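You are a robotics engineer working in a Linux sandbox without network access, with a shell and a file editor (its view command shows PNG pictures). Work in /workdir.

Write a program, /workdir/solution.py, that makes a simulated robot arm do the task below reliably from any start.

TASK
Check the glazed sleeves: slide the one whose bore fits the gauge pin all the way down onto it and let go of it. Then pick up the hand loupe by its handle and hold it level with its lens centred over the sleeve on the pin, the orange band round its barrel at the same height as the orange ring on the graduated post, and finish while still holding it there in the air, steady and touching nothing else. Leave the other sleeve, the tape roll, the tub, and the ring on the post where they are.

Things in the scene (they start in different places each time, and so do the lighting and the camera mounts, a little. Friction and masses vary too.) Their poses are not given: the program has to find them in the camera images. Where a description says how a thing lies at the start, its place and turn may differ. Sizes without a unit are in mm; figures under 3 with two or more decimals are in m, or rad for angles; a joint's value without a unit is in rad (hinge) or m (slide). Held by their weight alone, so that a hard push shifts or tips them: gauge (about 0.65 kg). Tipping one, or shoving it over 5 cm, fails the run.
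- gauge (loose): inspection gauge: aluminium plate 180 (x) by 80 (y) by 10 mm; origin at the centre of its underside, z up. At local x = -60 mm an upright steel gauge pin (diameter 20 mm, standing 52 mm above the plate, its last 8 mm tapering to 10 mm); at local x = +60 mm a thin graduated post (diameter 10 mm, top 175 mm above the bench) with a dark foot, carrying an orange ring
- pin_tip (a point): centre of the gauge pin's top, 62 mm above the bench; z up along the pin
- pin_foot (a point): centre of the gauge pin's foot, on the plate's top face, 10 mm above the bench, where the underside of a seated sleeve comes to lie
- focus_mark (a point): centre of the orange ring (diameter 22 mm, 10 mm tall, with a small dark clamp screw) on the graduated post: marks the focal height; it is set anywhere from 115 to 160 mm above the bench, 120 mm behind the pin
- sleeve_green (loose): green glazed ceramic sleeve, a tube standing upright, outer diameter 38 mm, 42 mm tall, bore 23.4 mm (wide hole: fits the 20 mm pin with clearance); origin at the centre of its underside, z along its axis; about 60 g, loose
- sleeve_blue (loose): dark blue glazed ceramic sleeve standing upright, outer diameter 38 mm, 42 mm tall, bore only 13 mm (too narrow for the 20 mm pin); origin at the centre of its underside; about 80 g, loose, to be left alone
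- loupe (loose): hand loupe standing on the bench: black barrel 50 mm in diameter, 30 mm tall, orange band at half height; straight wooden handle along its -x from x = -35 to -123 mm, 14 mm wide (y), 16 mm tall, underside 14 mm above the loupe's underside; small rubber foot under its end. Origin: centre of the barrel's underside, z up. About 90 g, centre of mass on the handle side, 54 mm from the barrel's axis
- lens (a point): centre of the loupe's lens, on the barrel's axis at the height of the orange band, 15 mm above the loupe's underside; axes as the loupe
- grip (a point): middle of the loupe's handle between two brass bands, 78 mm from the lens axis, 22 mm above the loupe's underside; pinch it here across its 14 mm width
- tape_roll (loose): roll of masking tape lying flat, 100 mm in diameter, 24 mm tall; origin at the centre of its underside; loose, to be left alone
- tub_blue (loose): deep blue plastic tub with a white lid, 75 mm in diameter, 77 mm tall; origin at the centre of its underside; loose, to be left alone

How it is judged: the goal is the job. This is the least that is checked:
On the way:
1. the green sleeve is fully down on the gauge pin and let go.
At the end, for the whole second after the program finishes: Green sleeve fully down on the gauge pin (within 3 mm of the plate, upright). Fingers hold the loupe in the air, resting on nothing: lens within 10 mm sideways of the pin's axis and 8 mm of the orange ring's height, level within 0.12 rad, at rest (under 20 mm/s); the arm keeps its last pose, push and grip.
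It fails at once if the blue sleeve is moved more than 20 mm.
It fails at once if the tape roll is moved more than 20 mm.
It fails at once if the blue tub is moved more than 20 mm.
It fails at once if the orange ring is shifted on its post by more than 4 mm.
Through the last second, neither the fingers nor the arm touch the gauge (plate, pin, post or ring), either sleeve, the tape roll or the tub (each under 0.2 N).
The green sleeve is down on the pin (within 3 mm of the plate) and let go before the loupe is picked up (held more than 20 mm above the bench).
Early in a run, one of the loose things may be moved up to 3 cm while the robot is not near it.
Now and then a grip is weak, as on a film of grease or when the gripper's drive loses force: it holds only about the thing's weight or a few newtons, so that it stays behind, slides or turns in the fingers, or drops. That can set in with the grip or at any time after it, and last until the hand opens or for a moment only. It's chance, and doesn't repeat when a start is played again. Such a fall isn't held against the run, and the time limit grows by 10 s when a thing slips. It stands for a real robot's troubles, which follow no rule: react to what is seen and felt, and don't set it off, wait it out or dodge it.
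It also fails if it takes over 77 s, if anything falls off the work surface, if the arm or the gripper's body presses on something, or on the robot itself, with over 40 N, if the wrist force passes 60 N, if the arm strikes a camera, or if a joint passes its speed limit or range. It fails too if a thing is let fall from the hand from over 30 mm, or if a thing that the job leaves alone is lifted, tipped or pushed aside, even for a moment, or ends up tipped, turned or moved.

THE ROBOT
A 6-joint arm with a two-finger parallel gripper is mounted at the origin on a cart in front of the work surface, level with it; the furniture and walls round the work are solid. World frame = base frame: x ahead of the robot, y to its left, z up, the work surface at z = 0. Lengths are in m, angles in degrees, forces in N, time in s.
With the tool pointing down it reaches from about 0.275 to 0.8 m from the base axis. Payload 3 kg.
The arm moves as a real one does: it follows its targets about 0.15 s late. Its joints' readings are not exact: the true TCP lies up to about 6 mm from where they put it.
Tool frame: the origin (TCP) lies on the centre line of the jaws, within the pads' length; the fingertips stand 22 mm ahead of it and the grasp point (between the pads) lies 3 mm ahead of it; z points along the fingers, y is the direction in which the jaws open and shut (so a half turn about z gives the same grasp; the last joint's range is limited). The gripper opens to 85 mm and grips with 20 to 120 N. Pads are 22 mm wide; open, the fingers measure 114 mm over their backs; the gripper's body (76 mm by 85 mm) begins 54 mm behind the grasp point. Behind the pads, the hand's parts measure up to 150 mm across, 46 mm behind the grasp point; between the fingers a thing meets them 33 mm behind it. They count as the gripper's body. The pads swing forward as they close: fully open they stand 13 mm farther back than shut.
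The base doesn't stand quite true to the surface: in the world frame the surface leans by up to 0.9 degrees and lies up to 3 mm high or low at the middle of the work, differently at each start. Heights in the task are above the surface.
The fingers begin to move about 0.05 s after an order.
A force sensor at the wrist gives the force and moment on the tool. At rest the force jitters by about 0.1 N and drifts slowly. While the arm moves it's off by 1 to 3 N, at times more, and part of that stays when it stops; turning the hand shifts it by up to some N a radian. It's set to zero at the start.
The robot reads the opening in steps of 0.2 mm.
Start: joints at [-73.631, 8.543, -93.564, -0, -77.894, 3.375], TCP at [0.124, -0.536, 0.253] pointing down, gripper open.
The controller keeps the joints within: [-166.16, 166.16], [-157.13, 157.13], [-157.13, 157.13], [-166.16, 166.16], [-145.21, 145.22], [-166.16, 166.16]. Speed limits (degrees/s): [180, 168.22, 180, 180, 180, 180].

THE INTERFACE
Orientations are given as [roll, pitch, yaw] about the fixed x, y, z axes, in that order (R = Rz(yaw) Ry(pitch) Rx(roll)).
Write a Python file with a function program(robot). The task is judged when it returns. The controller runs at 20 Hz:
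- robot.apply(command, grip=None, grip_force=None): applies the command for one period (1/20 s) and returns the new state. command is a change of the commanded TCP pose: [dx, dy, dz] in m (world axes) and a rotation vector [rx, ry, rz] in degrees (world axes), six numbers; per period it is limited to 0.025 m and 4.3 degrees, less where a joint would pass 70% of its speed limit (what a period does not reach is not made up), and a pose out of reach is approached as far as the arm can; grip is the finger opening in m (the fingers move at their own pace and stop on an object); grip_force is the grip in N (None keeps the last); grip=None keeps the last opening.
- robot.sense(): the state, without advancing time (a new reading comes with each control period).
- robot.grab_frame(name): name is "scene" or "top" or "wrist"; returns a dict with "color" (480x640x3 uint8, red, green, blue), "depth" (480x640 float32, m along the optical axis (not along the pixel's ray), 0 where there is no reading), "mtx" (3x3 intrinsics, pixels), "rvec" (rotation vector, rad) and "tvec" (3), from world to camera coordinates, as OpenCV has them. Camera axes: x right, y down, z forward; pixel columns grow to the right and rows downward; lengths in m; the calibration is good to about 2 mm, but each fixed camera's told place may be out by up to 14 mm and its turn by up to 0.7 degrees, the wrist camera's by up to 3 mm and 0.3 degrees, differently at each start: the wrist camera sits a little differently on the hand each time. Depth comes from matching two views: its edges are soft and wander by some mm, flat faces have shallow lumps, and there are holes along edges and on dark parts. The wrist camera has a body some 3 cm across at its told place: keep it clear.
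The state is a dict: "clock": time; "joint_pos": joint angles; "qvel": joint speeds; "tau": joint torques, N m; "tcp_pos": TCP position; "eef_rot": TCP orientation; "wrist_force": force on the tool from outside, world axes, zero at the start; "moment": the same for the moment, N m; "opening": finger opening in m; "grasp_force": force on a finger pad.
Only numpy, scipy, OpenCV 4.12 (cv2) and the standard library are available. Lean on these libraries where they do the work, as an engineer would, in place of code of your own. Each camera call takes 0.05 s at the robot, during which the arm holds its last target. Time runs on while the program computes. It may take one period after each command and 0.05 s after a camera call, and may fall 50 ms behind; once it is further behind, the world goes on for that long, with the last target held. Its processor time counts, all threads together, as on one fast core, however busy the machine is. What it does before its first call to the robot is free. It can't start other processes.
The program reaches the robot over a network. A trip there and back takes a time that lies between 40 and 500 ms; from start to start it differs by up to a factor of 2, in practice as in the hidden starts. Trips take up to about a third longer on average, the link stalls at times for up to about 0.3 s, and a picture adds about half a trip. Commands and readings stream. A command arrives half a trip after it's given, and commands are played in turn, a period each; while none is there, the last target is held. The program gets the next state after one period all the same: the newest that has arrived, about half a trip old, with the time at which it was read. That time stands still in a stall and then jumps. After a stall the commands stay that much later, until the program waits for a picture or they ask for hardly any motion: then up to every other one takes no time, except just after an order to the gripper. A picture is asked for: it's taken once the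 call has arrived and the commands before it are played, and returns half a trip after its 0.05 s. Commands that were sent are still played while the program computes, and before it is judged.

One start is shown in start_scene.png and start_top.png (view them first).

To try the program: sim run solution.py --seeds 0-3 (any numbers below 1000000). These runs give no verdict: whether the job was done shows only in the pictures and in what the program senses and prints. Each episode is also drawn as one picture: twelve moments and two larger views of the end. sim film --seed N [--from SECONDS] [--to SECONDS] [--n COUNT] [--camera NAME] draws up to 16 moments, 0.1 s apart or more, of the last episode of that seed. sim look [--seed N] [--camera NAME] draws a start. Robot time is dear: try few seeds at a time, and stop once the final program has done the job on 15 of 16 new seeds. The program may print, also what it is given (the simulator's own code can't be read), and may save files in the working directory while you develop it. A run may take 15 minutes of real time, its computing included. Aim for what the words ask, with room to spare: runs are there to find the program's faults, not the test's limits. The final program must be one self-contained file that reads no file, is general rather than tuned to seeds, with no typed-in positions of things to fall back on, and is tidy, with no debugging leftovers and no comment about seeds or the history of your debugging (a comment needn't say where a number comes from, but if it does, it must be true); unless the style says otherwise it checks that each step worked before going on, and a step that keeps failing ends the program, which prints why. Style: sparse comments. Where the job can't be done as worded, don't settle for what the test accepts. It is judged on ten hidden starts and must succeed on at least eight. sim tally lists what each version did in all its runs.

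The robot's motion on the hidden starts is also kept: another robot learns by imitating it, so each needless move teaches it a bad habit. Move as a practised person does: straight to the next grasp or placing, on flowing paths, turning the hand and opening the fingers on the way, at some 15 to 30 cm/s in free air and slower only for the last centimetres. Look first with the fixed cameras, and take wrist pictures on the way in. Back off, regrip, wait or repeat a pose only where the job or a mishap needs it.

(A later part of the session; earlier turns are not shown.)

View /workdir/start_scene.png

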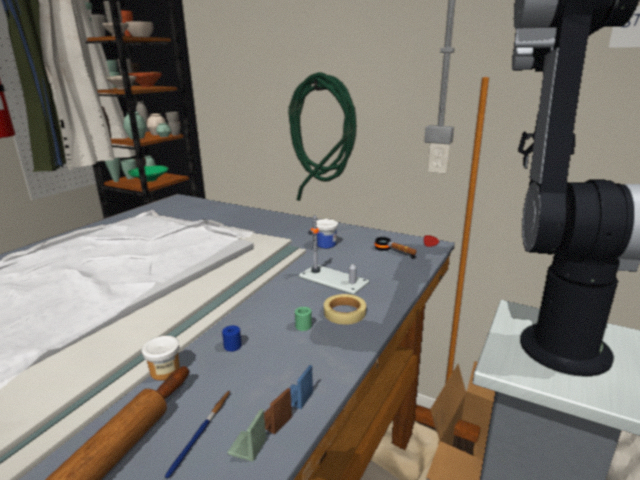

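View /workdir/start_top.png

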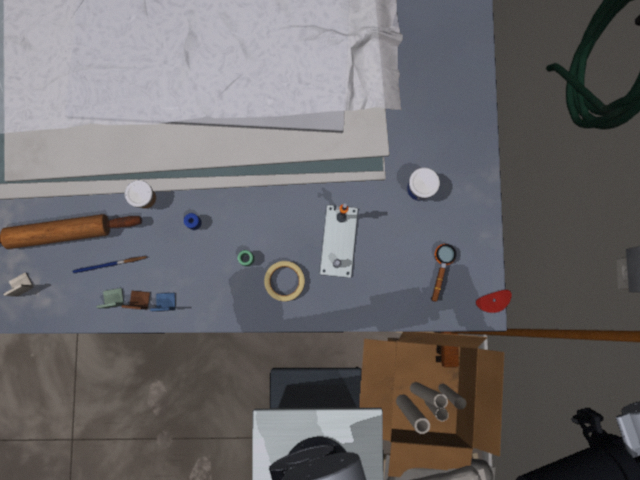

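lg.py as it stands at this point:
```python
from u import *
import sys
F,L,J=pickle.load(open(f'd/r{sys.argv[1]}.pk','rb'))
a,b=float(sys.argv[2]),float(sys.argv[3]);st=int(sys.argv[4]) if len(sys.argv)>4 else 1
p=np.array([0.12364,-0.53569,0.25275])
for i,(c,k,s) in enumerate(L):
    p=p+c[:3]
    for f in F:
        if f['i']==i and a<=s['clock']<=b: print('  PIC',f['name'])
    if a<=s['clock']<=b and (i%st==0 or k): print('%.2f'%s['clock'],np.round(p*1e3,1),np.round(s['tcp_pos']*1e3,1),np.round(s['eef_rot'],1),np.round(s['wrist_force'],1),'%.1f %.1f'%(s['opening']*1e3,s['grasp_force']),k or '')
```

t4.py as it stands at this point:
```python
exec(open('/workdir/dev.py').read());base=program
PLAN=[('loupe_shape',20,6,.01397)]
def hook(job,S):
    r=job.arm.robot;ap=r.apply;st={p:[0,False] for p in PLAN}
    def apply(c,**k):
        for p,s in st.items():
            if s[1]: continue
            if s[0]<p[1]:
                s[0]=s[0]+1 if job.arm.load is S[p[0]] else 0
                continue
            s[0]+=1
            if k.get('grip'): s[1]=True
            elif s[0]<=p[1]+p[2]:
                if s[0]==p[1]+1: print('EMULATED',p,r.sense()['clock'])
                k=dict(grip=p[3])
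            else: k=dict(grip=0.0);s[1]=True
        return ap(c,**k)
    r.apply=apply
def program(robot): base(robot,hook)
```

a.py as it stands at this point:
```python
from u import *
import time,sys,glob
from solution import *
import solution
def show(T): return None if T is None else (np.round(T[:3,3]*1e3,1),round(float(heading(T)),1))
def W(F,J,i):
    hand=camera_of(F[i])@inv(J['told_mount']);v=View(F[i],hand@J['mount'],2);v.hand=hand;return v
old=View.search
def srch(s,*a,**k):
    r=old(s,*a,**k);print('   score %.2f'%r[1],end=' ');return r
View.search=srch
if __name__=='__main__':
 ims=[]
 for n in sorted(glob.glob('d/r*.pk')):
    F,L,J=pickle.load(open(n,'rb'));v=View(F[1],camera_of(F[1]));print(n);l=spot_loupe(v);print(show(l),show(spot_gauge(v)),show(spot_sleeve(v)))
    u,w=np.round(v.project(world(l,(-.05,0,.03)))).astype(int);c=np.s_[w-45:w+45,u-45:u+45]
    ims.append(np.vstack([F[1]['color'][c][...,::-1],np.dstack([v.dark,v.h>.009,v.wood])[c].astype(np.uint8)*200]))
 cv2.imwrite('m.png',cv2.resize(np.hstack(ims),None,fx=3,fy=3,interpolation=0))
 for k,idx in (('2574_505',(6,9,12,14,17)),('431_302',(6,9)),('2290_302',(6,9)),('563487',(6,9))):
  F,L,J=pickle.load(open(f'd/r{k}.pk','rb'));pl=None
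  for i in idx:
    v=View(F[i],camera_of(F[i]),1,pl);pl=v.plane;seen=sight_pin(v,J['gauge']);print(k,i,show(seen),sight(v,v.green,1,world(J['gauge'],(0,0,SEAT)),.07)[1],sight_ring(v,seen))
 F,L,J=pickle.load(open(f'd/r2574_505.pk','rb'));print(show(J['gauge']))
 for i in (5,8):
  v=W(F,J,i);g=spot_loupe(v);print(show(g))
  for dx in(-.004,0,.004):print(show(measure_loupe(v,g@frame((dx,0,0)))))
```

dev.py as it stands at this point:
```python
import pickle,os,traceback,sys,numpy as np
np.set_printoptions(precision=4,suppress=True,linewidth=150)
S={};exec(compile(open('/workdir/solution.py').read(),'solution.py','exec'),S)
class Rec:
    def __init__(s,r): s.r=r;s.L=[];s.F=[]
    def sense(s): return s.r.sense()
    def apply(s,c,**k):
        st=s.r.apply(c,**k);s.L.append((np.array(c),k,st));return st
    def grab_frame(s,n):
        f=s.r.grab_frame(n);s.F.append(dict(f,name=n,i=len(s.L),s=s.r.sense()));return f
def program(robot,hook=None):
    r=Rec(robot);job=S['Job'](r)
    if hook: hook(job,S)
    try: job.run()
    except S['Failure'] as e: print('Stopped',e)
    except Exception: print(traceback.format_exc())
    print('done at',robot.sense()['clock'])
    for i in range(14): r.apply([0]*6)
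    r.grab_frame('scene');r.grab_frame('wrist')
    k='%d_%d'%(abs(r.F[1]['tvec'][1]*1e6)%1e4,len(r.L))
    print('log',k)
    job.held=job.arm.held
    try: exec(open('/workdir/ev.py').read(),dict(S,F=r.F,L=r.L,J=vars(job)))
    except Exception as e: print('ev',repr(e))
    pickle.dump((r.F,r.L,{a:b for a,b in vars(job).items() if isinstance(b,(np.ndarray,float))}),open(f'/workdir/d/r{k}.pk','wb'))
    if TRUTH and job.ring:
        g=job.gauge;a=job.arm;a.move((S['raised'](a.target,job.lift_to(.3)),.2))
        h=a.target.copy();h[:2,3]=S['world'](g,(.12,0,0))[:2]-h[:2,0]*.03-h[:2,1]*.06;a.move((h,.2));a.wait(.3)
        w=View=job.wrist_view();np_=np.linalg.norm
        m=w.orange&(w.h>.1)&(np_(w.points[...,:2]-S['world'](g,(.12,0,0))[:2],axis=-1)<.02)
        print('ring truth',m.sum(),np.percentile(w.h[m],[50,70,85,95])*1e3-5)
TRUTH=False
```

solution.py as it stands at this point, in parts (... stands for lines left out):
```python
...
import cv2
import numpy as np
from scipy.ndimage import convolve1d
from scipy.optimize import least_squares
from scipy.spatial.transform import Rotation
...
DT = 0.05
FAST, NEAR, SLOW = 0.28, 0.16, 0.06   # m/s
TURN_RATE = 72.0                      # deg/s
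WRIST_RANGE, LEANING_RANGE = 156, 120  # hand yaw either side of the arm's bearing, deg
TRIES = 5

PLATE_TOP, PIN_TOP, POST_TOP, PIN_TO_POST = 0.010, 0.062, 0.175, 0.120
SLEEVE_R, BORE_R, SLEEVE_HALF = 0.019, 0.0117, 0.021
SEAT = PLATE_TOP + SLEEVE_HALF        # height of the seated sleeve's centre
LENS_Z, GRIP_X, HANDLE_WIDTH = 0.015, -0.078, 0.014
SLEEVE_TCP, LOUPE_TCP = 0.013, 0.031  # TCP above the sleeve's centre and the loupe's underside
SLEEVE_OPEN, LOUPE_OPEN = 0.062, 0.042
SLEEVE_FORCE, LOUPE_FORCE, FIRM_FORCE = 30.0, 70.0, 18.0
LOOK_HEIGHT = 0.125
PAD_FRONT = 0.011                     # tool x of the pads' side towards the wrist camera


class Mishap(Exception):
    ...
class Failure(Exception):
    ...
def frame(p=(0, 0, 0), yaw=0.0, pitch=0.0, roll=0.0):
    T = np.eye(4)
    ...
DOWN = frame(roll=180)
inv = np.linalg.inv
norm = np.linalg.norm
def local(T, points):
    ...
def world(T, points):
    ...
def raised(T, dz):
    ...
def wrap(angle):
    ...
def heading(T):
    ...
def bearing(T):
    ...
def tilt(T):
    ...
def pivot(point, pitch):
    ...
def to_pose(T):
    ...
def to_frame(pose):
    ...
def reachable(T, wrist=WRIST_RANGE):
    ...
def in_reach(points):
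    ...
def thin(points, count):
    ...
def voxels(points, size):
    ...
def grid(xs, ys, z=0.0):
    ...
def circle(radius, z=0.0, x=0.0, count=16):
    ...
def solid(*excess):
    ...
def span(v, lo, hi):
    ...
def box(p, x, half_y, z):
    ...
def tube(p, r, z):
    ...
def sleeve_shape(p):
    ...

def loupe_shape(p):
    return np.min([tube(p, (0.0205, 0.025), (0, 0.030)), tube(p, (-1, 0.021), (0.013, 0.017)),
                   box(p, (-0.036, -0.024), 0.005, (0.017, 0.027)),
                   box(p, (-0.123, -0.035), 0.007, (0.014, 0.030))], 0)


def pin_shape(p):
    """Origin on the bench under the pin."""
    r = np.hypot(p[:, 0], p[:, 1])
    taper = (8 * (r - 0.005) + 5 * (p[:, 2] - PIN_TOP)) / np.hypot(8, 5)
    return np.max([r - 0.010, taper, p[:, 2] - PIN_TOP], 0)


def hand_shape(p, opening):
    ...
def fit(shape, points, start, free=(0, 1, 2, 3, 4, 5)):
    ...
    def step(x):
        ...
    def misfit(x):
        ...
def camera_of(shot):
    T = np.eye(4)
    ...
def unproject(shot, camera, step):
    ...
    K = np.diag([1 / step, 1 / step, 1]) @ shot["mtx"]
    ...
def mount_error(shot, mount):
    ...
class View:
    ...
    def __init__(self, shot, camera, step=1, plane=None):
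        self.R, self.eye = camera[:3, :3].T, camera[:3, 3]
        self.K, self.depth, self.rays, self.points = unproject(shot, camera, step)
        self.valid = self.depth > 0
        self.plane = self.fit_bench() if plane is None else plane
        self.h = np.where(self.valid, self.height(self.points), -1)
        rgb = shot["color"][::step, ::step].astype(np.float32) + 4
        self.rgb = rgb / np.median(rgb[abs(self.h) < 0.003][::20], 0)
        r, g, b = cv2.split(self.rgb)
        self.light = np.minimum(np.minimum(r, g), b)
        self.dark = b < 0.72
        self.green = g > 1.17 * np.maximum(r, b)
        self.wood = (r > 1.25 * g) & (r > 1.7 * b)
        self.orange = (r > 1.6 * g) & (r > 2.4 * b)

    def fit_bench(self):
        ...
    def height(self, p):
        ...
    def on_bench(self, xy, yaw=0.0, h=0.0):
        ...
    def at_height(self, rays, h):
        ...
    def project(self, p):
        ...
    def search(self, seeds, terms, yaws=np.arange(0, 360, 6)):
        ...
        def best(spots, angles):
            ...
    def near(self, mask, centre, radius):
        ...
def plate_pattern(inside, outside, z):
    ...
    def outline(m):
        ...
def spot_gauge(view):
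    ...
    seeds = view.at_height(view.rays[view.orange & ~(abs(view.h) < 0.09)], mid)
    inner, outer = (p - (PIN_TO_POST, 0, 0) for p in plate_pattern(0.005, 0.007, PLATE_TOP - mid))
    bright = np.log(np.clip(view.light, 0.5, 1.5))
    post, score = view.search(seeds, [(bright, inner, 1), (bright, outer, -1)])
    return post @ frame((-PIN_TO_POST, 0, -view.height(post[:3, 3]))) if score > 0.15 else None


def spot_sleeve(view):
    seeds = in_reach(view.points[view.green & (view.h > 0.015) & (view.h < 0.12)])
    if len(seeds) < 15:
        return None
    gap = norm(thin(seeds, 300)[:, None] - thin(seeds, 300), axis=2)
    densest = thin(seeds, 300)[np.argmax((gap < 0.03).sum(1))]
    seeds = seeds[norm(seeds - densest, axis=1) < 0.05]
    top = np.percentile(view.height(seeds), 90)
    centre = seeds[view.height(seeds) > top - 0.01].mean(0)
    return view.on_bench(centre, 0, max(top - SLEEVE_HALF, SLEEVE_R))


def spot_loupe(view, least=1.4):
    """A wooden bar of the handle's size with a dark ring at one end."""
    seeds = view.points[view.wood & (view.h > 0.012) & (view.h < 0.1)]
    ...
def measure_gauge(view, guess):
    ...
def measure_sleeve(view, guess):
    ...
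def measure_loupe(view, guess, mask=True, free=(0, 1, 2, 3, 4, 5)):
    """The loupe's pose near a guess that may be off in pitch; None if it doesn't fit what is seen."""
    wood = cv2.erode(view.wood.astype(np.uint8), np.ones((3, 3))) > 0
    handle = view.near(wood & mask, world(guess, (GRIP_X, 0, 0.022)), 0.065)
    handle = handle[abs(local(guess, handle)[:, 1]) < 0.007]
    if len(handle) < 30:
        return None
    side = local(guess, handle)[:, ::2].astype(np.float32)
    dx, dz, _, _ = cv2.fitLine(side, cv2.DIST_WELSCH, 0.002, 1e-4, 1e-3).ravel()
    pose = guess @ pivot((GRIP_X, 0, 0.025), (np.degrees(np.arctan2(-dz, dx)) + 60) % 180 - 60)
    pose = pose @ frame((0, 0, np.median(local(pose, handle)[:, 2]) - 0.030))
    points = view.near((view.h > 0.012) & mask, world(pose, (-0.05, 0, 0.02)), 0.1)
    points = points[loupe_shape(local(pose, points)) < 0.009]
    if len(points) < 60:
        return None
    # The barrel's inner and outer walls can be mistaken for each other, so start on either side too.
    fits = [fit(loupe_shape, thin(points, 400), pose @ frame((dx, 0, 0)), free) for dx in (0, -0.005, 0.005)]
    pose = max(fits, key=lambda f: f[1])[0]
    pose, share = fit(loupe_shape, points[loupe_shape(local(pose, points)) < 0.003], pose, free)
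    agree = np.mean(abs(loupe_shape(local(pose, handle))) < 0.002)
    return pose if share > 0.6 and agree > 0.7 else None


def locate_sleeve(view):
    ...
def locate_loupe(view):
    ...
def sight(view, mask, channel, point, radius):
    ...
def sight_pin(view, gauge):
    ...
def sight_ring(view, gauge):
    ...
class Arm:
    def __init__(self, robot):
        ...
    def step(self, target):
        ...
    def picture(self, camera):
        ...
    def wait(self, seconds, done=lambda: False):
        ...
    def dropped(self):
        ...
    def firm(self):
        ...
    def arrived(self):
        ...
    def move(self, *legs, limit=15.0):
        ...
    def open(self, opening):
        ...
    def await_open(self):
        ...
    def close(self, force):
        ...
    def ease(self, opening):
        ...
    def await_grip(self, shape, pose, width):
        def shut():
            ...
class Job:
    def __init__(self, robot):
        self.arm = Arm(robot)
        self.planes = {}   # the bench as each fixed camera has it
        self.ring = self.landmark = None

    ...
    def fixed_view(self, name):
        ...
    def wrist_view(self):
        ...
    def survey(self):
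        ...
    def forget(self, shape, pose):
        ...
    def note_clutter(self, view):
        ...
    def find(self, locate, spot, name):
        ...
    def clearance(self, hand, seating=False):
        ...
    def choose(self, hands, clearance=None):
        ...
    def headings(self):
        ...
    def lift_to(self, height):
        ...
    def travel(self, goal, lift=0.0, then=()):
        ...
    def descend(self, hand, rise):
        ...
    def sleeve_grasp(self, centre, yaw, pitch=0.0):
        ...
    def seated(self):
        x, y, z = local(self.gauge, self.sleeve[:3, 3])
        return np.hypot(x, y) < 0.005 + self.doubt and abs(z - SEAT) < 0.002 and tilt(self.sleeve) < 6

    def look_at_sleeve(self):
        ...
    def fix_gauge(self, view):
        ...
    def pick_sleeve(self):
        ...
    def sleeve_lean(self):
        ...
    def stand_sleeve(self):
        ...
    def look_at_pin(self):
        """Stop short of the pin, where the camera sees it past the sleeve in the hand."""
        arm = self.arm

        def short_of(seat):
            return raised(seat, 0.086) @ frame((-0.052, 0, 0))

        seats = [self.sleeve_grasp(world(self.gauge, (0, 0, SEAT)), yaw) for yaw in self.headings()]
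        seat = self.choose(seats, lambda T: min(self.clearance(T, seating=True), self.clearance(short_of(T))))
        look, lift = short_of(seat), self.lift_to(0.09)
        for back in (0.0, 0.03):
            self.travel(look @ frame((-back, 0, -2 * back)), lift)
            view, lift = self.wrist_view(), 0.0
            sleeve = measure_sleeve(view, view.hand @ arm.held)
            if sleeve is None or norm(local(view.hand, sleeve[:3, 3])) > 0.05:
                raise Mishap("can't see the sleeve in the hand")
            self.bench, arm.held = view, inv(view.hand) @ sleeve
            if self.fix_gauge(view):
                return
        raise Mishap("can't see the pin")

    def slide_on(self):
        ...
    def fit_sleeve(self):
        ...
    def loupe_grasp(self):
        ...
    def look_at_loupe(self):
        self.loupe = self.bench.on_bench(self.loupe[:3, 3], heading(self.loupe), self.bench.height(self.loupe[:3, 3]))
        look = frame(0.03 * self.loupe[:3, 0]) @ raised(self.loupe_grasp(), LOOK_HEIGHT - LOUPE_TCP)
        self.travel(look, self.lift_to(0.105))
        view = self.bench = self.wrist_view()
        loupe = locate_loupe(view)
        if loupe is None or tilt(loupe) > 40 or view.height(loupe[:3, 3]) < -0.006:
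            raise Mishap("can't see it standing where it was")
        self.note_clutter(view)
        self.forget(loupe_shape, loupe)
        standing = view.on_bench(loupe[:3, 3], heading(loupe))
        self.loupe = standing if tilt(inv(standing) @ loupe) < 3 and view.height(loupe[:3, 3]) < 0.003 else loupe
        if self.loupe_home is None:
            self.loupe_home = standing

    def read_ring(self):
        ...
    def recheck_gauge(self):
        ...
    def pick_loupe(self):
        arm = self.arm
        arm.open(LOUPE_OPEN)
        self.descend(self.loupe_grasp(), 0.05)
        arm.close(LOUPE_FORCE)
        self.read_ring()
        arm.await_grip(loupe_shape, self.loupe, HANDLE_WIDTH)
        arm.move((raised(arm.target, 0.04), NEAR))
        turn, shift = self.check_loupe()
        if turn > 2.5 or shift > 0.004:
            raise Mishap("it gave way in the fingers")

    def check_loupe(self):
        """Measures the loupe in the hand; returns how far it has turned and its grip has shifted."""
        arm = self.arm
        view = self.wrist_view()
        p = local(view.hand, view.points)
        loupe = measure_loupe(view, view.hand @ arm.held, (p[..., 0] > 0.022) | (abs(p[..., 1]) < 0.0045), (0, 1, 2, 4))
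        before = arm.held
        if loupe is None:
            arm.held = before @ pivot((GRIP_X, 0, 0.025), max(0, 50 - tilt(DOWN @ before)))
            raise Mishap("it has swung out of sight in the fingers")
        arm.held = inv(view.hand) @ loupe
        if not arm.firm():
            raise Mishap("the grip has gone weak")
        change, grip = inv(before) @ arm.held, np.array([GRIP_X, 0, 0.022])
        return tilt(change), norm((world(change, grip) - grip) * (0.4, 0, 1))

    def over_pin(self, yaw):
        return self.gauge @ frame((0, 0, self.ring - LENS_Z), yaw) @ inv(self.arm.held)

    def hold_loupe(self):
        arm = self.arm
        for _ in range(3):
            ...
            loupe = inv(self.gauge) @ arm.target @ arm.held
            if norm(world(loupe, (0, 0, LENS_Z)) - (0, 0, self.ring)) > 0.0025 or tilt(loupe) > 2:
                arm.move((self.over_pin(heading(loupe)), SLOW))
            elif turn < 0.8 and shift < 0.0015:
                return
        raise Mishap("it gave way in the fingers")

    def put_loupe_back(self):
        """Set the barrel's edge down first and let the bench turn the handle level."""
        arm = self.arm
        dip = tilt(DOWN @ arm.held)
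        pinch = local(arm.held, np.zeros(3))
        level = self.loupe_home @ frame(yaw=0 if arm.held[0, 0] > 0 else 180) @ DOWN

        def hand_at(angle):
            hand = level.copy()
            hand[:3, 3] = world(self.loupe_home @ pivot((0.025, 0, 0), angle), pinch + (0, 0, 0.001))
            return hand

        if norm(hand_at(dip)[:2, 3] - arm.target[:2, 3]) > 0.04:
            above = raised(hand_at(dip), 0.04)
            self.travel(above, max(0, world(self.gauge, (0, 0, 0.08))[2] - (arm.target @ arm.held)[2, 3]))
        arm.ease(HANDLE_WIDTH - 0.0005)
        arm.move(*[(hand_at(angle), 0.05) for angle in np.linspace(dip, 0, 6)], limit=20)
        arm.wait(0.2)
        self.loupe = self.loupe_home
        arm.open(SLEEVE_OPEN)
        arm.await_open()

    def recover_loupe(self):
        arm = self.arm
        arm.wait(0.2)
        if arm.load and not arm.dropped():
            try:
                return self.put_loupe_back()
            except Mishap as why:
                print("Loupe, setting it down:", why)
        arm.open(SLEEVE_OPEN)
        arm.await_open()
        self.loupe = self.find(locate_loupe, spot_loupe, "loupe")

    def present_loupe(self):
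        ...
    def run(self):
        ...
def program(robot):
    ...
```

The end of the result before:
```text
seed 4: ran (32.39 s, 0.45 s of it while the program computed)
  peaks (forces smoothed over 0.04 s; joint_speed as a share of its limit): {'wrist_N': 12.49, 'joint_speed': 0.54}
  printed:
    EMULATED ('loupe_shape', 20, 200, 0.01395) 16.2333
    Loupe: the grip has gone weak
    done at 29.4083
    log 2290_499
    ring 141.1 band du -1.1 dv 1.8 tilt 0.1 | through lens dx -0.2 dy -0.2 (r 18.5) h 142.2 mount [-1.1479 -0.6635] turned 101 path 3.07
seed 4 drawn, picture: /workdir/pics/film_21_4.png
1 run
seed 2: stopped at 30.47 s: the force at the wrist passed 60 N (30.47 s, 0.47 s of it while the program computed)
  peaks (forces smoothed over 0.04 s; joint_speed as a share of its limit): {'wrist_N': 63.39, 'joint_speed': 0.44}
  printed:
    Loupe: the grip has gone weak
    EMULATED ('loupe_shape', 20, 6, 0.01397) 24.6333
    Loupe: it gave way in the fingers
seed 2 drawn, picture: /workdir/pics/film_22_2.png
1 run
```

```bash
cd /workdir; sim film --seed 2 --from 24.4 --to 30.4 --n 16 --camera wrist; sim film --seed 2 --from 24.4 --to 30.4 --n 16 --camera scene; python3 lg.py 2290_499 16 23 5 | cut -c1-130 | grep -v 0.01395
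```

```text
picture: /workdir/pics/part_0_2.png
picture: /workdir/pics/part_1_2.png
  PIC wrist
20.34 [ 524.9 -297.9   73.1] [ 514.5 -260.    80. ] [-178.8    0.9   24.4] [-0.2 -0.9 -0.1] 13.9 1.8 {'grip': 0.0135}
20.39 [ 524.9 -297.9   72.8] [ 517.1 -270.1   77.2] [-178.8    0.9   24.4] [ 1.5 -0.8 -1. ] 13.9 1.8 
20.64 [ 524.9 -297.9   65.6] [ 523.2 -293.8   72.5] [-179.     0.8   24.3] [ 0.3 -0.1 -0.7] 13.7 11.7 
20.89 [ 524.9 -297.9   53.1] [ 524.7 -296.9   70.8] [-179.3    0.8   24.4] [ 0.4  0.  -0.7] 13.7 11.7 
21.13 [ 524.9 -297.9   40.7] [ 526.4 -298.6   61. ] [-179.5    0.7   24.4] [ 0.   0.3 -0.5] 13.7 11.7 
21.39 [ 524.9 -297.9   33.4] [ 527.  -299.1   48.5] [-179.6    0.6   24.4] [ 0.4  0.1 -0.6] 13.7 11.7 
21.65 [ 524.9 -297.9   33.1] [ 525.2 -298.2   36.1] [-179.4    0.8   24.4] [ 0.5  0.3 -0.7] 13.7 11.7 
21.80 [ 524.9 -297.9   33.1] [ 525.  -298.2   33.9] [-179.4    0.8   24.4] [ 0.4  0.1 -0.5] 13.7 11.7 {'grip': 0.062}
21.89 [ 524.9 -297.9   33.1] [ 525.  -298.2   33.8] [-179.4    0.8   24.4] [ 0.5  0.1 -0.7] 13.7 11.7 
22.14 [ 524.9 -297.9   33.1] [ 525.  -298.2   33.8] [-179.4    0.8   24.4] [0.6 0.2 0.5] 30.8 0.0 
  PIC scene
22.77 [ 524.9 -297.9   33.9] [ 525.  -298.2   33.8] [-179.4    0.8   24.4] [0.5 0.3 0.4] 62.0 0.0
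```

View /workdir/pics/part_0_2.png

View /workdir/pics/part_1_2.png

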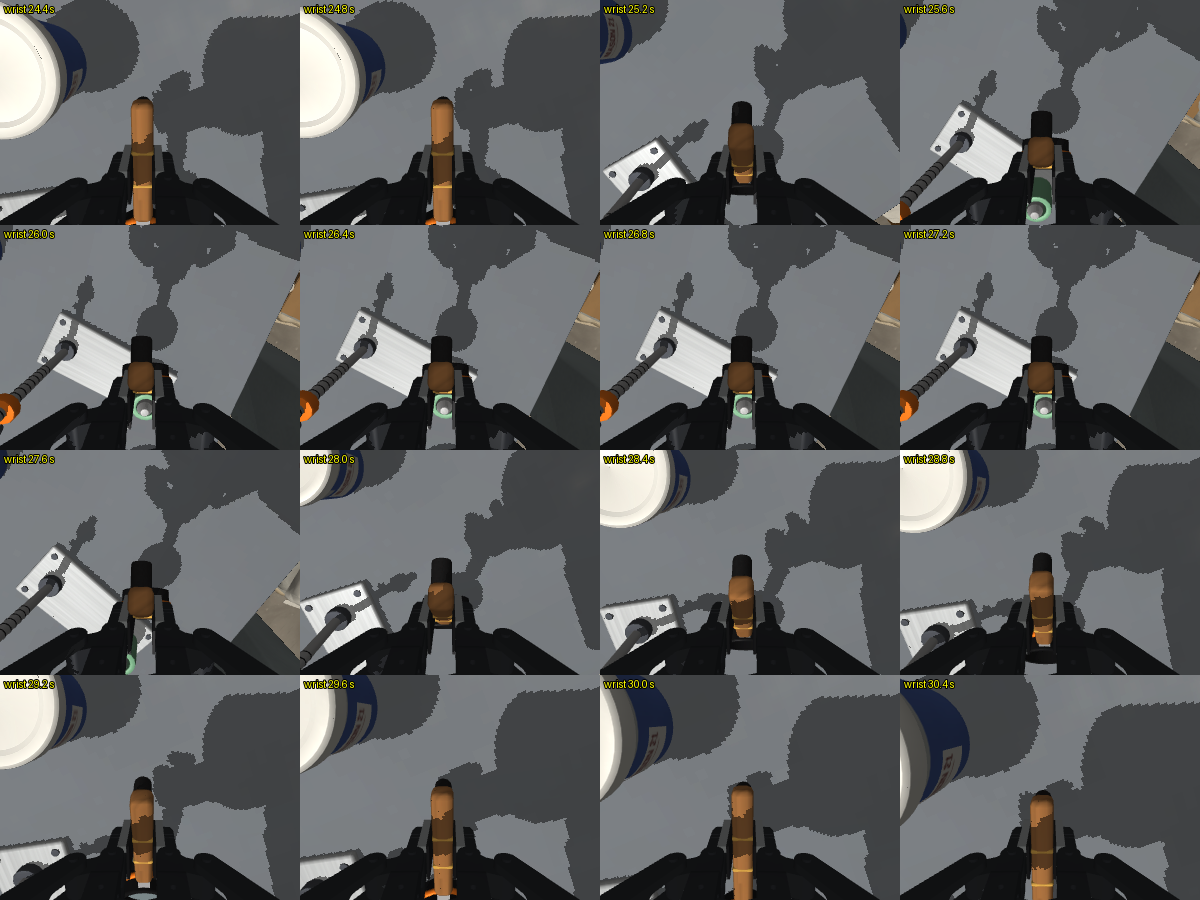

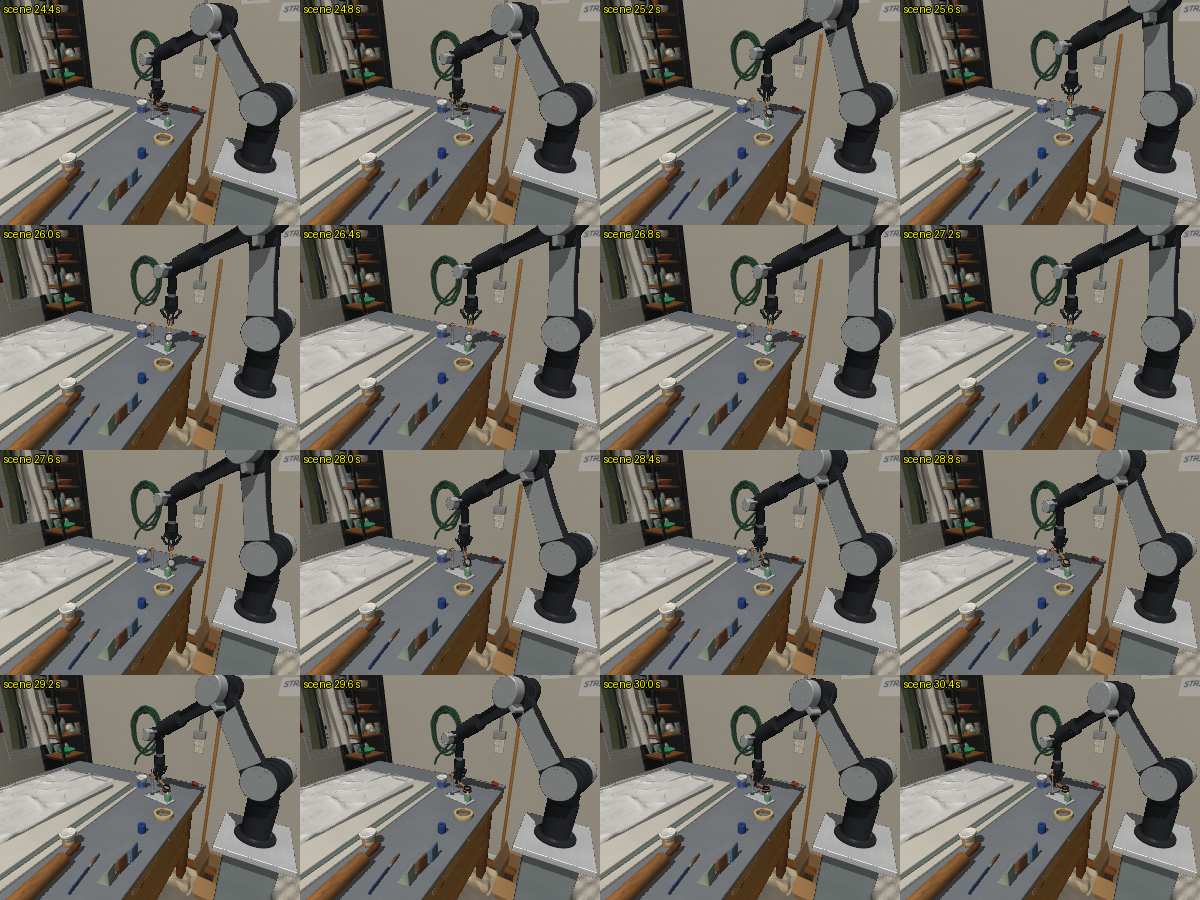

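```bash
cd /workdir; python3 - <<'E'
exec(open('ed.py').read())
rep('''def pin_shape(p):''','''def swinging_loupe_shape(p):
    return np.min([loupe_shape(local(pivot(GRIP, dip), p)) for dip in (0, 30, 60, 90)], 0)


def pin_shape(p):''')
rep("LENS_Z, GRIP_X, HANDLE_WIDTH = 0.015, -0.078, 0.014\n","LENS_Z, GRIP_X, HANDLE_WIDTH = 0.015, -0.078, 0.014\nGRIP = np.array([GRIP_X, 0, 0.022])\n")
rep("world(guess, (GRIP_X, 0, 0.022)), 0.065","world(guess, GRIP), 0.065")
rep("guess @ pivot((GRIP_X, 0, 0.025), (np","guess @ pivot(GRIP, (np")
rep('''self.loupe, HANDLE_WIDTH)
''','''self.loupe, HANDLE_WIDTH)
        self.gripped = arm.held
''')
between("    def check_loupe","    def over_pin",'''    def measure_held_loupe(self):
        """Its pose in the tool frame; where that can't be made out, it is taken to hang down."""
        view = self.wrist_view()
        p = local(view.hand, view.points)
        off_fingers = (p[..., 0] > 0.022) | (abs(p[..., 1]) < 0.0045)
        loupe = measure_loupe(view, view.hand @ self.gripped, off_fingers, free=(0, 1, 2, 4))
        if loupe is not None:
            held = inv(view.hand) @ loupe
            if norm(world(held, GRIP) - world(self.gripped, GRIP)) < 0.015 and tilt(DOWN @ held) < 55:
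                return held
        return self.gripped @ pivot(GRIP, 80)

    def check_loupe(self):
        """How far the loupe has turned and slid in the fingers since it was last seen."""
        arm = self.arm
        before, arm.held = arm.held, self.measure_held_loupe()
        if not arm.firm():
            raise Mishap("the grip has gone weak")
        change = inv(before) @ arm.held
        return tilt(change), norm((world(change, GRIP) - GRIP) * (0.4, 0, 1))

''')
between("    def put_loupe_back","    def recover_loupe",'''    def put_loupe_back(self):
        """Set the barrel's edge down first and let the bench turn the handle level in an eased grip."""
        arm = self.arm
        level = self.loupe_home @ inv(self.gripped)

        def hand_at(dip):
            swung = world(self.loupe_home @ pivot((0.025, 0, 0), dip), GRIP)
            return frame(swung - world(self.loupe_home, GRIP) + (0, 0, 0.002)) @ level

        if norm(level[:2, 3] - arm.target[:2, 3]) > 0.015:
            arm.load, arm.held = swinging_loupe_shape, self.gripped
            self.travel(raised(level, 0.13), self.lift_to(0.2))
            arm.held = self.measure_held_loupe()
        dip = tilt(inv(self.gripped) @ arm.held)
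        arm.ease(HANDLE_WIDTH - 0.0003)
        legs = [(hand_at(angle), 0.06) for angle in np.linspace(dip, 0, 8)]
        poised = frame(0.0003 * dip * level[:3, 0] * self.gripped[0, 0]) @ raised(hand_at(dip), 0.025)
        if dip > 35 or arm.target[2, 3] > poised[2, 3] + 0.03:
            legs.insert(0, (poised, NEAR))
        arm.move(*legs, limit=30)
        arm.wait(0.2)
        self.loupe = self.loupe_home
        arm.open(SLEEVE_OPEN)
        arm.await_open()

''')
rep("        self.ring = self.landmark = None\n","        self.ring = self.landmark = self.gripped = None\n")
save()
s=open('dev.py').read()
rep("    except Exception: print(traceback.format_exc())\n","    except BaseException:\n        pickle.dump((r.F,r.L,{a:b for a,b in vars(job).items() if isinstance(b,(np.ndarray,float))}),open('/workdir/d/crash.pk','wb'));print(traceback.format_exc())\n")
open('dev.py','w').write(s)
E
sim run t4.py --seeds 2,6
```

```text
seed 2: ran (38.04 s, 0.63 s of it while the program computed)
  peaks (forces smoothed over 0.04 s; joint_speed as a share of its limit): {'wrist_N': 14.71, 'joint_speed': 0.44}
  printed:
    EMULATED ('loupe_shape', 20, 6, 0.01397) 18.5
    Loupe: it gave way in the fingers
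    done at 34.9167
    log 3487_576
    ring 141.2 band du -1.3 dv 2.5 tilt 0.2 | flipped ring by wrist 141.4 mount [ 1.736  -0.7095] turned 184 path 3.31
seed 6: ran (32.84 s, 0.76 s of it while the program computed)
  peaks (forces smoothed over 0.04 s; joint_speed as a share of its limit): {'wrist_N': 15.73, 'joint_speed': 0.35}
  printed:
    <string>:7: RuntimeWarning: Mean of empty slice.
    numpy/_core/_methods.py:144: RuntimeWarning: invalid value encountered in scalar divide
      ret = ret.dtype.type(ret / rcount)
    EMULATED ('loupe_shape', 20, 6, 0.01397) 16.55
    Loupe: it gave way in the fingers
    done at 29.8833
    log 431_505
    ring 158.0 band du -0.5 dv nan tilt 0.1 | through lens dx -1.1 dy 1.1 (r 18.8) h 159.6 mount [-0.049  -1.3491] turned 46 path 2.91
seed 2 drawn, picture: /workdir/pics/film_24_2.png
seed 6 drawn, picture: /workdir/pics/film_24_6.png
2 run
```

```bash
cd /workdir; sim film --seed 2 --from 19.5 --to 28 --n 16 --camera wrist; sim film --seed 6 --from 16.5 --to 24 --n 16 --camera wrist; python3 lg.py 3487_576 19.5 29 6 | cut -c1-130
```

View /workdir/pics/part_2_2.png

View /workdir/pics/part_3_6.png

```text
picture: /workdir/pics/part_2_2.png
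picture: /workdir/pics/part_3_6.png
19.63 [ 507.9 -178.2  152.9] [ 512.4 -186.6  153.8] [-179.7    0.6  -61.9] [ 0.1 -0.  -0.7] 12.5 68.4 
  PIC wrist
20.44 [ 507.9 -178.2  152.9] [ 508.2 -178.4  154. ] [179.9   0.8 -63.3] [-0.  -0.1 -0.9] 12.5 68.4 
20.73 [ 507.9 -178.2  155.5] [ 508.1 -178.4  154. ] [179.9   0.8 -63.3] [-0.2 -0.2 -1.3] 12.5 68.4 
21.05 [ 514.2 -183.2  186. ] [ 507.8 -178.3  154. ] [179.8   0.8 -63.3] [ 0.1  0.2 -0.8] 12.5 68.4 
21.33 [ 568.3 -225.7  175.9] [ 505.3 -177.6  168.4] [179.3   1.3 -63. ] [-0.9  0.6 -0.3] 12.5 68.4 
21.65 [ 625.7 -270.9  157.3] [ 547.4 -201.6  191. ] [-179.6    0.2  -51. ] [-1.2  0.5 -0. ] 12.5 68.4 
  PIC wrist
22.38 [ 634.9 -278.2  154.2] [ 636.  -275.4  157.9] [-179.5    0.4  -23.1] [ 0.3 -0.3 -0.7] 12.5 68.4 {'grip': 0.0137}
22.69 [ 613.1 -269.   150.9] [ 634.9 -278.7  155.4] [-179.5    0.6  -23.2] [ 0.1 -0.2 -1. ] 13.4 29.0 
22.99 [ 569.4 -250.5  144.2] [ 626.2 -275.7  150.3] [-179.6    1.1  -23.3] [-0.1 -0.5 -1.6] 13.7 11.4 
23.29 [ 527.9 -232.9  137.3] [ 586.5 -260.2  144.9] [-179.6    1.1  -23.3] [-0.5 -0.2 -0.6] 13.7 11.4 
23.59 [ 524.3 -231.5  126. ] [ 542.5 -243.2  138.8] [-179.6    1.1  -23.3] [ 0.9  0.1 -0.2] 13.7 11.4 
23.90 [ 535.9 -236.5  113.5] [ 520.9 -234.2  131.6] [-179.5    0.7  -23.5] [-0.5  0.1 -0.8] 13.7 11.4 
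24.18 [ 551.3 -243.1  109.5] [ 528.5 -235.1  118.9] [-179.5    0.7  -23.4] [ 0.4  0.3 -0.7] 13.7 11.4 
24.49 [ 567.4 -250.   105.9] [ 545.  -240.4  110.8] [-179.4    0.6  -23.3] [ 0.1 -0.3 -0.6] 13.7 11.4 
24.77 [ 582.8 -256.5   99.3] [ 561.1 -246.5  109. ] [-179.4    0.4  -23.3] [-0.8  0.5  2.1] 13.7 11.6 
25.06 [ 596.9 -262.5   90. ] [ 575.9 -252.2  103.6] [-179.4    0.6  -23.2] [-0.9  0.3  1.4] 13.7 11.1 
25.38 [ 609.3 -267.8   78.3] [ 590.2 -257.7   95.5] [-179.4    0.6  -23.2] [-0.3 -0.6  1.9] 13.7 10.8 
25.69 [ 619.8 -272.1   64.4] [ 601.1 -262.8   87.6] [-179.4    0.7  -23.2] [0.4 0.2 2.3] 13.7 10.6 
25.98 [ 627.9 -275.4   48.7] [ 611.2 -268.5   75.1] [-179.4    0.8  -23.3] [-0.2  0.1  0.6] 13.7 10.3 
26.26 [ 633.4 -277.6   32.1] [ 621.1 -272.7   62. ] [-179.4    0.7  -23.3] [-0.8 -0.2  0.6] 13.7 10.2 
26.60 [ 635.1 -278.3   26.2] [ 629.9 -276.2   43.9] [-179.4    0.6  -23.3] [-0.4  0.1  0.6] 13.7 10.1 
26.83 [ 635.1 -278.3   26.2] [ 633.7 -277.8   31.5] [-179.4    0.6  -23.3] [-0.1 -0.   0.8] 13.7 10.1 {'grip': 0.062}
26.90 [ 635.1 -278.3   26.2] [ 634.2 -278.    29. ] [-179.4    0.6  -23.3] [-0.1 -0.2  0.5] 13.7 10.1 
27.18 [ 635.1 -278.3   26.2] [ 636.4 -278.8   28.1] [-179.4    0.5  -23.3] [ 0.1 -0.   0.2] 22.2 0.0 
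  PIC scene
27.93 [ 635.1 -278.3   27.1] [ 636.2 -278.8   27.3] [-179.4    0.5  -23.3] [-0.2  0.1 -0. ] 62.0 0.0 
28.24 [ 635.1 -278.3   58.2] [ 636.1 -279.1   27.3] [-179.5    0.5  -23.2] [-0.2 -0.1  0.2] 62.0 0.0 
28.53 [ 623.1 -273.1  104.5] [ 632.5 -277.7   38.5] [-179.5    1.1  -23.2] [ 0.4  0.6 -0.4] 62.0 0.0 
28.82 [ 607.5 -266.4  118.6] [ 632.  -277.4   75.7] [-179.5    0.9  -23.2] [ 0.7 -0.2 -0. ] 62.0 0.0
```

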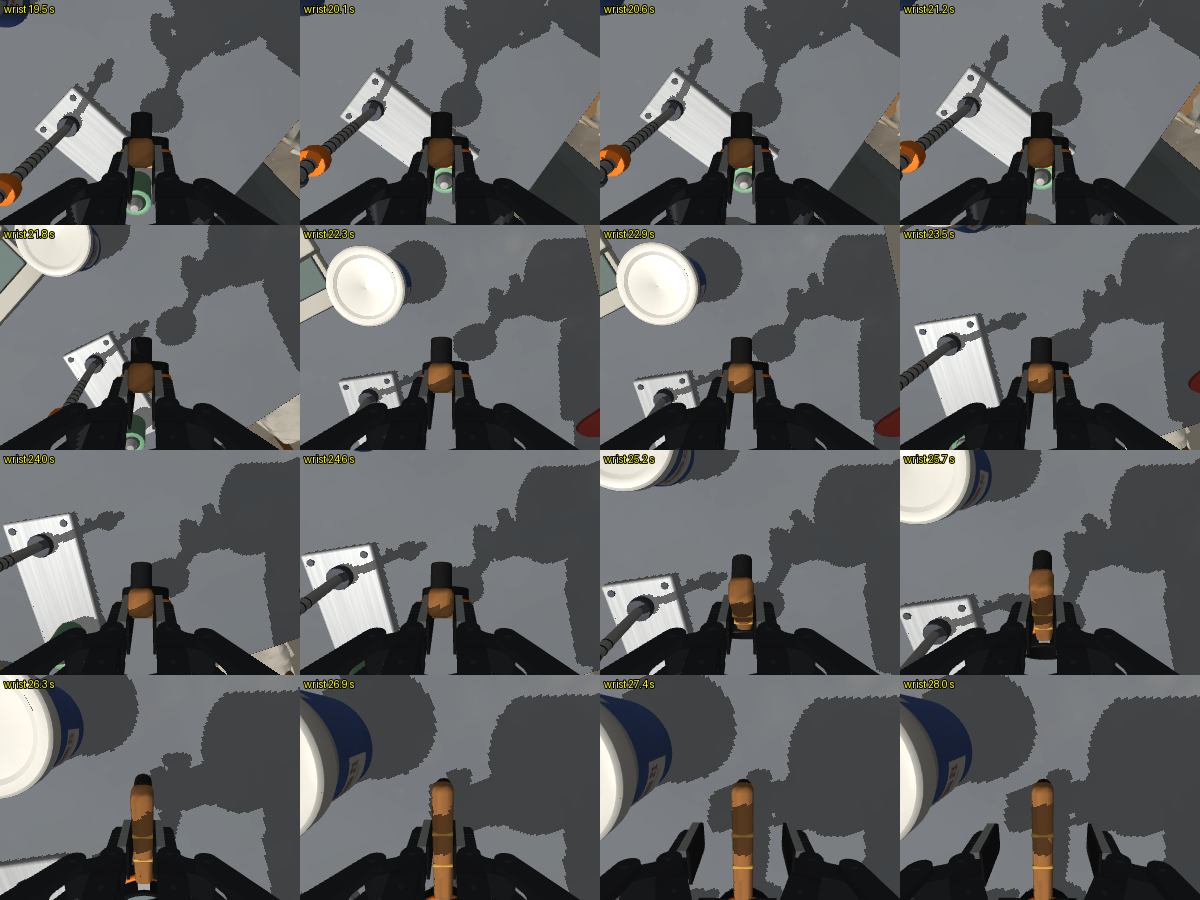

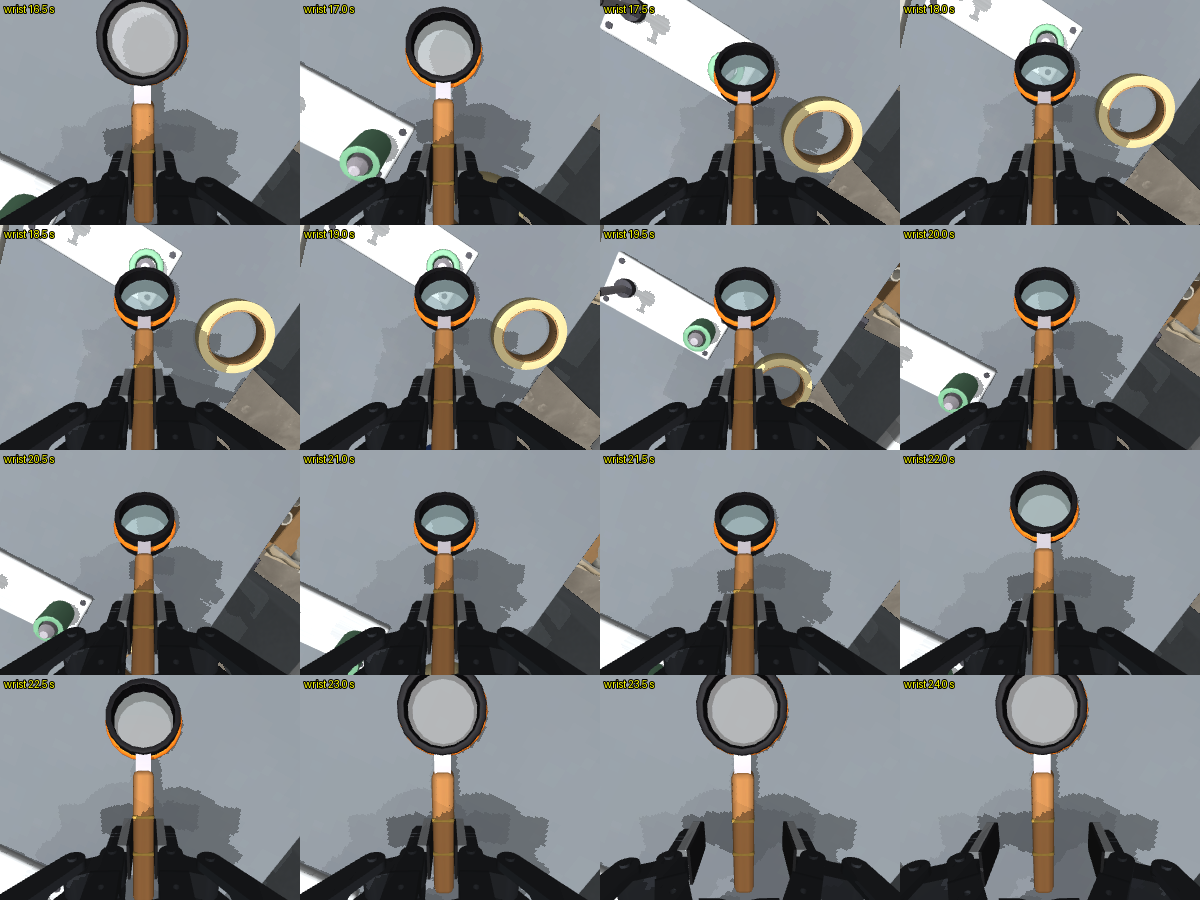

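```bash
cd /workdir; python3 - <<'E'
exec(open('ed.py').read())
rep("np.hypot(x, y) < 0.005 + self.doubt and","not self.doubt and np.hypot(x, y) < 0.005 and")
rep('''        look, lift = short_of(seat), self.lift_to(0.09)
''','''        by_pin = norm(arm.target[:2, 3] - self.gauge[:2, 3]) < 0.07
        look, lift = short_of(seat), self.lift_to(0.13 if by_pin else 0.09)
''')
rep('''        self.loupe = standing if tilt(inv(standing) @ loupe) < 3 and view.height(loupe[:3, 3]) < 0.003 else loupe
        if self.loupe_home is None:
            self.loupe_home = standing
''','''        flat = tilt(inv(standing) @ loupe) < 4 and view.height(loupe[:3, 3]) < 0.003
        self.loupe = standing if flat else loupe
        if flat or self.loupe_home is None:
            self.loupe_home = standing
''')
between("    def put_loupe_back","    def recover_loupe",'''    def lowering(self, spot, dip):
        """Hand poses that set the dipping barrel's edge down and bring the handle level after it."""
        level = spot @ inv(self.gripped)
        grips = [world(spot @ pivot((0.025, 0, 0), angle), GRIP) for angle in np.linspace(dip, 0, 8)]
        grips.insert(0, grips[0] + spot[:3, :3] @ (0.0003 * dip, 0, 0.025))
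        return [frame(grip - grips[-1] + (0, 0, 0.002)) @ level for grip in grips]

    def put_loupe_back(self):
        """In an eased grip, the bench turns the loupe level again."""
        arm = self.arm
        spot = self.loupe_home
        if not reachable(spot @ inv(self.gripped)):
            spot = spot @ frame((-0.098, 0, 0), 180)
        level = spot @ inv(self.gripped)
        if norm(level[:2, 3] - arm.target[:2, 3]) > 0.015:
            arm.load, arm.held = swinging_loupe_shape, self.gripped
            self.travel(raised(level, 0.13), self.lift_to(0.2))
            arm.load, arm.held = loupe_shape, self.measure_held_loupe()
        dip = tilt(inv(self.gripped) @ arm.held)
        for back in (0.0, 0.02, 0.04):
            self.loupe = spot @ frame((-back, 0, 0))
            poised, *hands = self.lowering(self.loupe, dip)
            if dip < 35 or min(self.clearance(poised), self.clearance(hands[0])) > 0.005:
                break
        arm.ease(HANDLE_WIDTH - 0.0003)
        approach = [(poised, NEAR)] if dip > 35 or arm.target[2, 3] > poised[2, 3] else []
        arm.move(*approach, *[(hand, SLOW) for hand in hands], limit=30)
        arm.wait(0.2)
        arm.open(SLEEVE_OPEN)
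        arm.await_open()

''')
rep('''        self.green = g > 1.17 * np.maximum(r, b)
''','''        self.greenness = g / np.maximum(r, b) - 1.17
        self.green = self.greenness > 0
''')
between("def spot_sleeve","    top = np.perc",'''def spot_sleeve(view):
    mask = view.green & (view.h > 0.015) & (view.h < 0.12)
    seeds = in_reach(np.c_[view.points[mask], view.greenness[mask]])
    if len(seeds) < 15:
        return None
    some = thin(seeds, 300)
    gap = norm(some[:, None, :3] - some[:, :3], axis=2)
    greenest = some[np.argmax((gap < 0.03) @ some[:, 3] ** 2), :3]
    seeds = seeds[norm(seeds[:, :3] - greenest, axis=1) < 0.05, :3]
''')
save()
E
cat > a3.py <<'E'
from a import *
View.search=old
for n in sorted(glob.glob('d/r*_*.pk')):
  F,L,J=pickle.load(open(n,'rb'))
  if len(F)<9: continue
  out=n+' '
  for f in (F[1],[f for f in F if f['name']=='scene'][0]):
    v=View(f,camera_of(f));s=spot_sleeve(v);d=norm(v.points-s[:3,3],axis=-1);m=(v.h>.015)&(v.h<.12)&(v.points[...,0]>.275)&(norm(v.points[...,:2],axis=-1)<.83)
    out+='| sleeve %.2f n %d other n %d top20 %.2f '%(np.median(v.greenness[v.green&(d<.03)]),(v.green&(d<.03)&m).sum(),(v.green&m&(d>.06)).sum(),np.sort(v.greenness[m&(d>.06)])[-20])
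  seen=sight_pin(v,J['gauge']);mid=world(seen,(.12,0,.137));behind=v.depth>v.R[2]@(mid-v.eye)+.12
  u,w=np.round(v.project(world(seen,(.12,0,J['ring'])))).astype(int);c=np.s_[w-7:w+8,u-7:u+8]
  print(out,'ring px',v.orange[c].sum(),(v.orange&~behind)[c].sum(),'area %.5f'%sight(v,v.green,1,world(J['gauge'],(0,0,SEAT)),.07)[1])
E
python3 a3.py
```

```text
d/r1127_297.pk | sleeve 0.18 n 150 other n 0 top20 -0.07 | sleeve 0.14 n 182 other n 2 top20 -0.05  ring px 24 24 area 0.00182
d/r2290_302.pk | sleeve 0.14 n 134 other n 0 top20 -0.09 | sleeve 0.15 n 183 other n 2 top20 -0.04  ring px 28 28 area 0.00175
d/r2290_401.pk | sleeve 0.14 n 134 other n 0 top20 -0.09 | sleeve 0.15 n 179 other n 1 top20 -0.05  ring px 28 28 area 0.00175
d/r2290_499.pk | sleeve 0.14 n 134 other n 0 top20 -0.09 | sleeve 0.15 n 186 other n 0 top20 -0.05  ring px 27 26 area 0.00176
d/r2574_505.pk | sleeve 0.14 n 120 other n 0 top20 -0.05 | sleeve 0.22 n 204 other n 4 top20 -0.05  ring px 31 31 area 0.00177
d/r2610_310.pk | sleeve 0.13 n 132 other n 0 top20 -0.08 | sleeve 0.23 n 194 other n 8 top20 -0.02  ring px 34 34 area 0.00193
d/r3203_335.pk | sleeve 0.17 n 192 other n 0 top20 -0.08 | sleeve 0.22 n 160 other n 5 top20 -0.05  ring px 22 21 area 0.00174
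Traceback (most recent call last):
  File "/workdir/a3.py", line 10, in <module>
    seen=sight_pin(v,J['gauge']);mid=world(seen,(.12,0,.137));behind=v.depth>v.R[2]@(mid-v.eye)+.12
                                     ~~~~~^^^^^^^^^^^^^^^^^^^
  File "/workdir/solution.py", line 55, in world
    return np.asarray(points) @ T[:3, :3].T + T[:3, 3]
                                ~^^^^^^^^
TypeError: 'NoneType' object is not subscriptable
```

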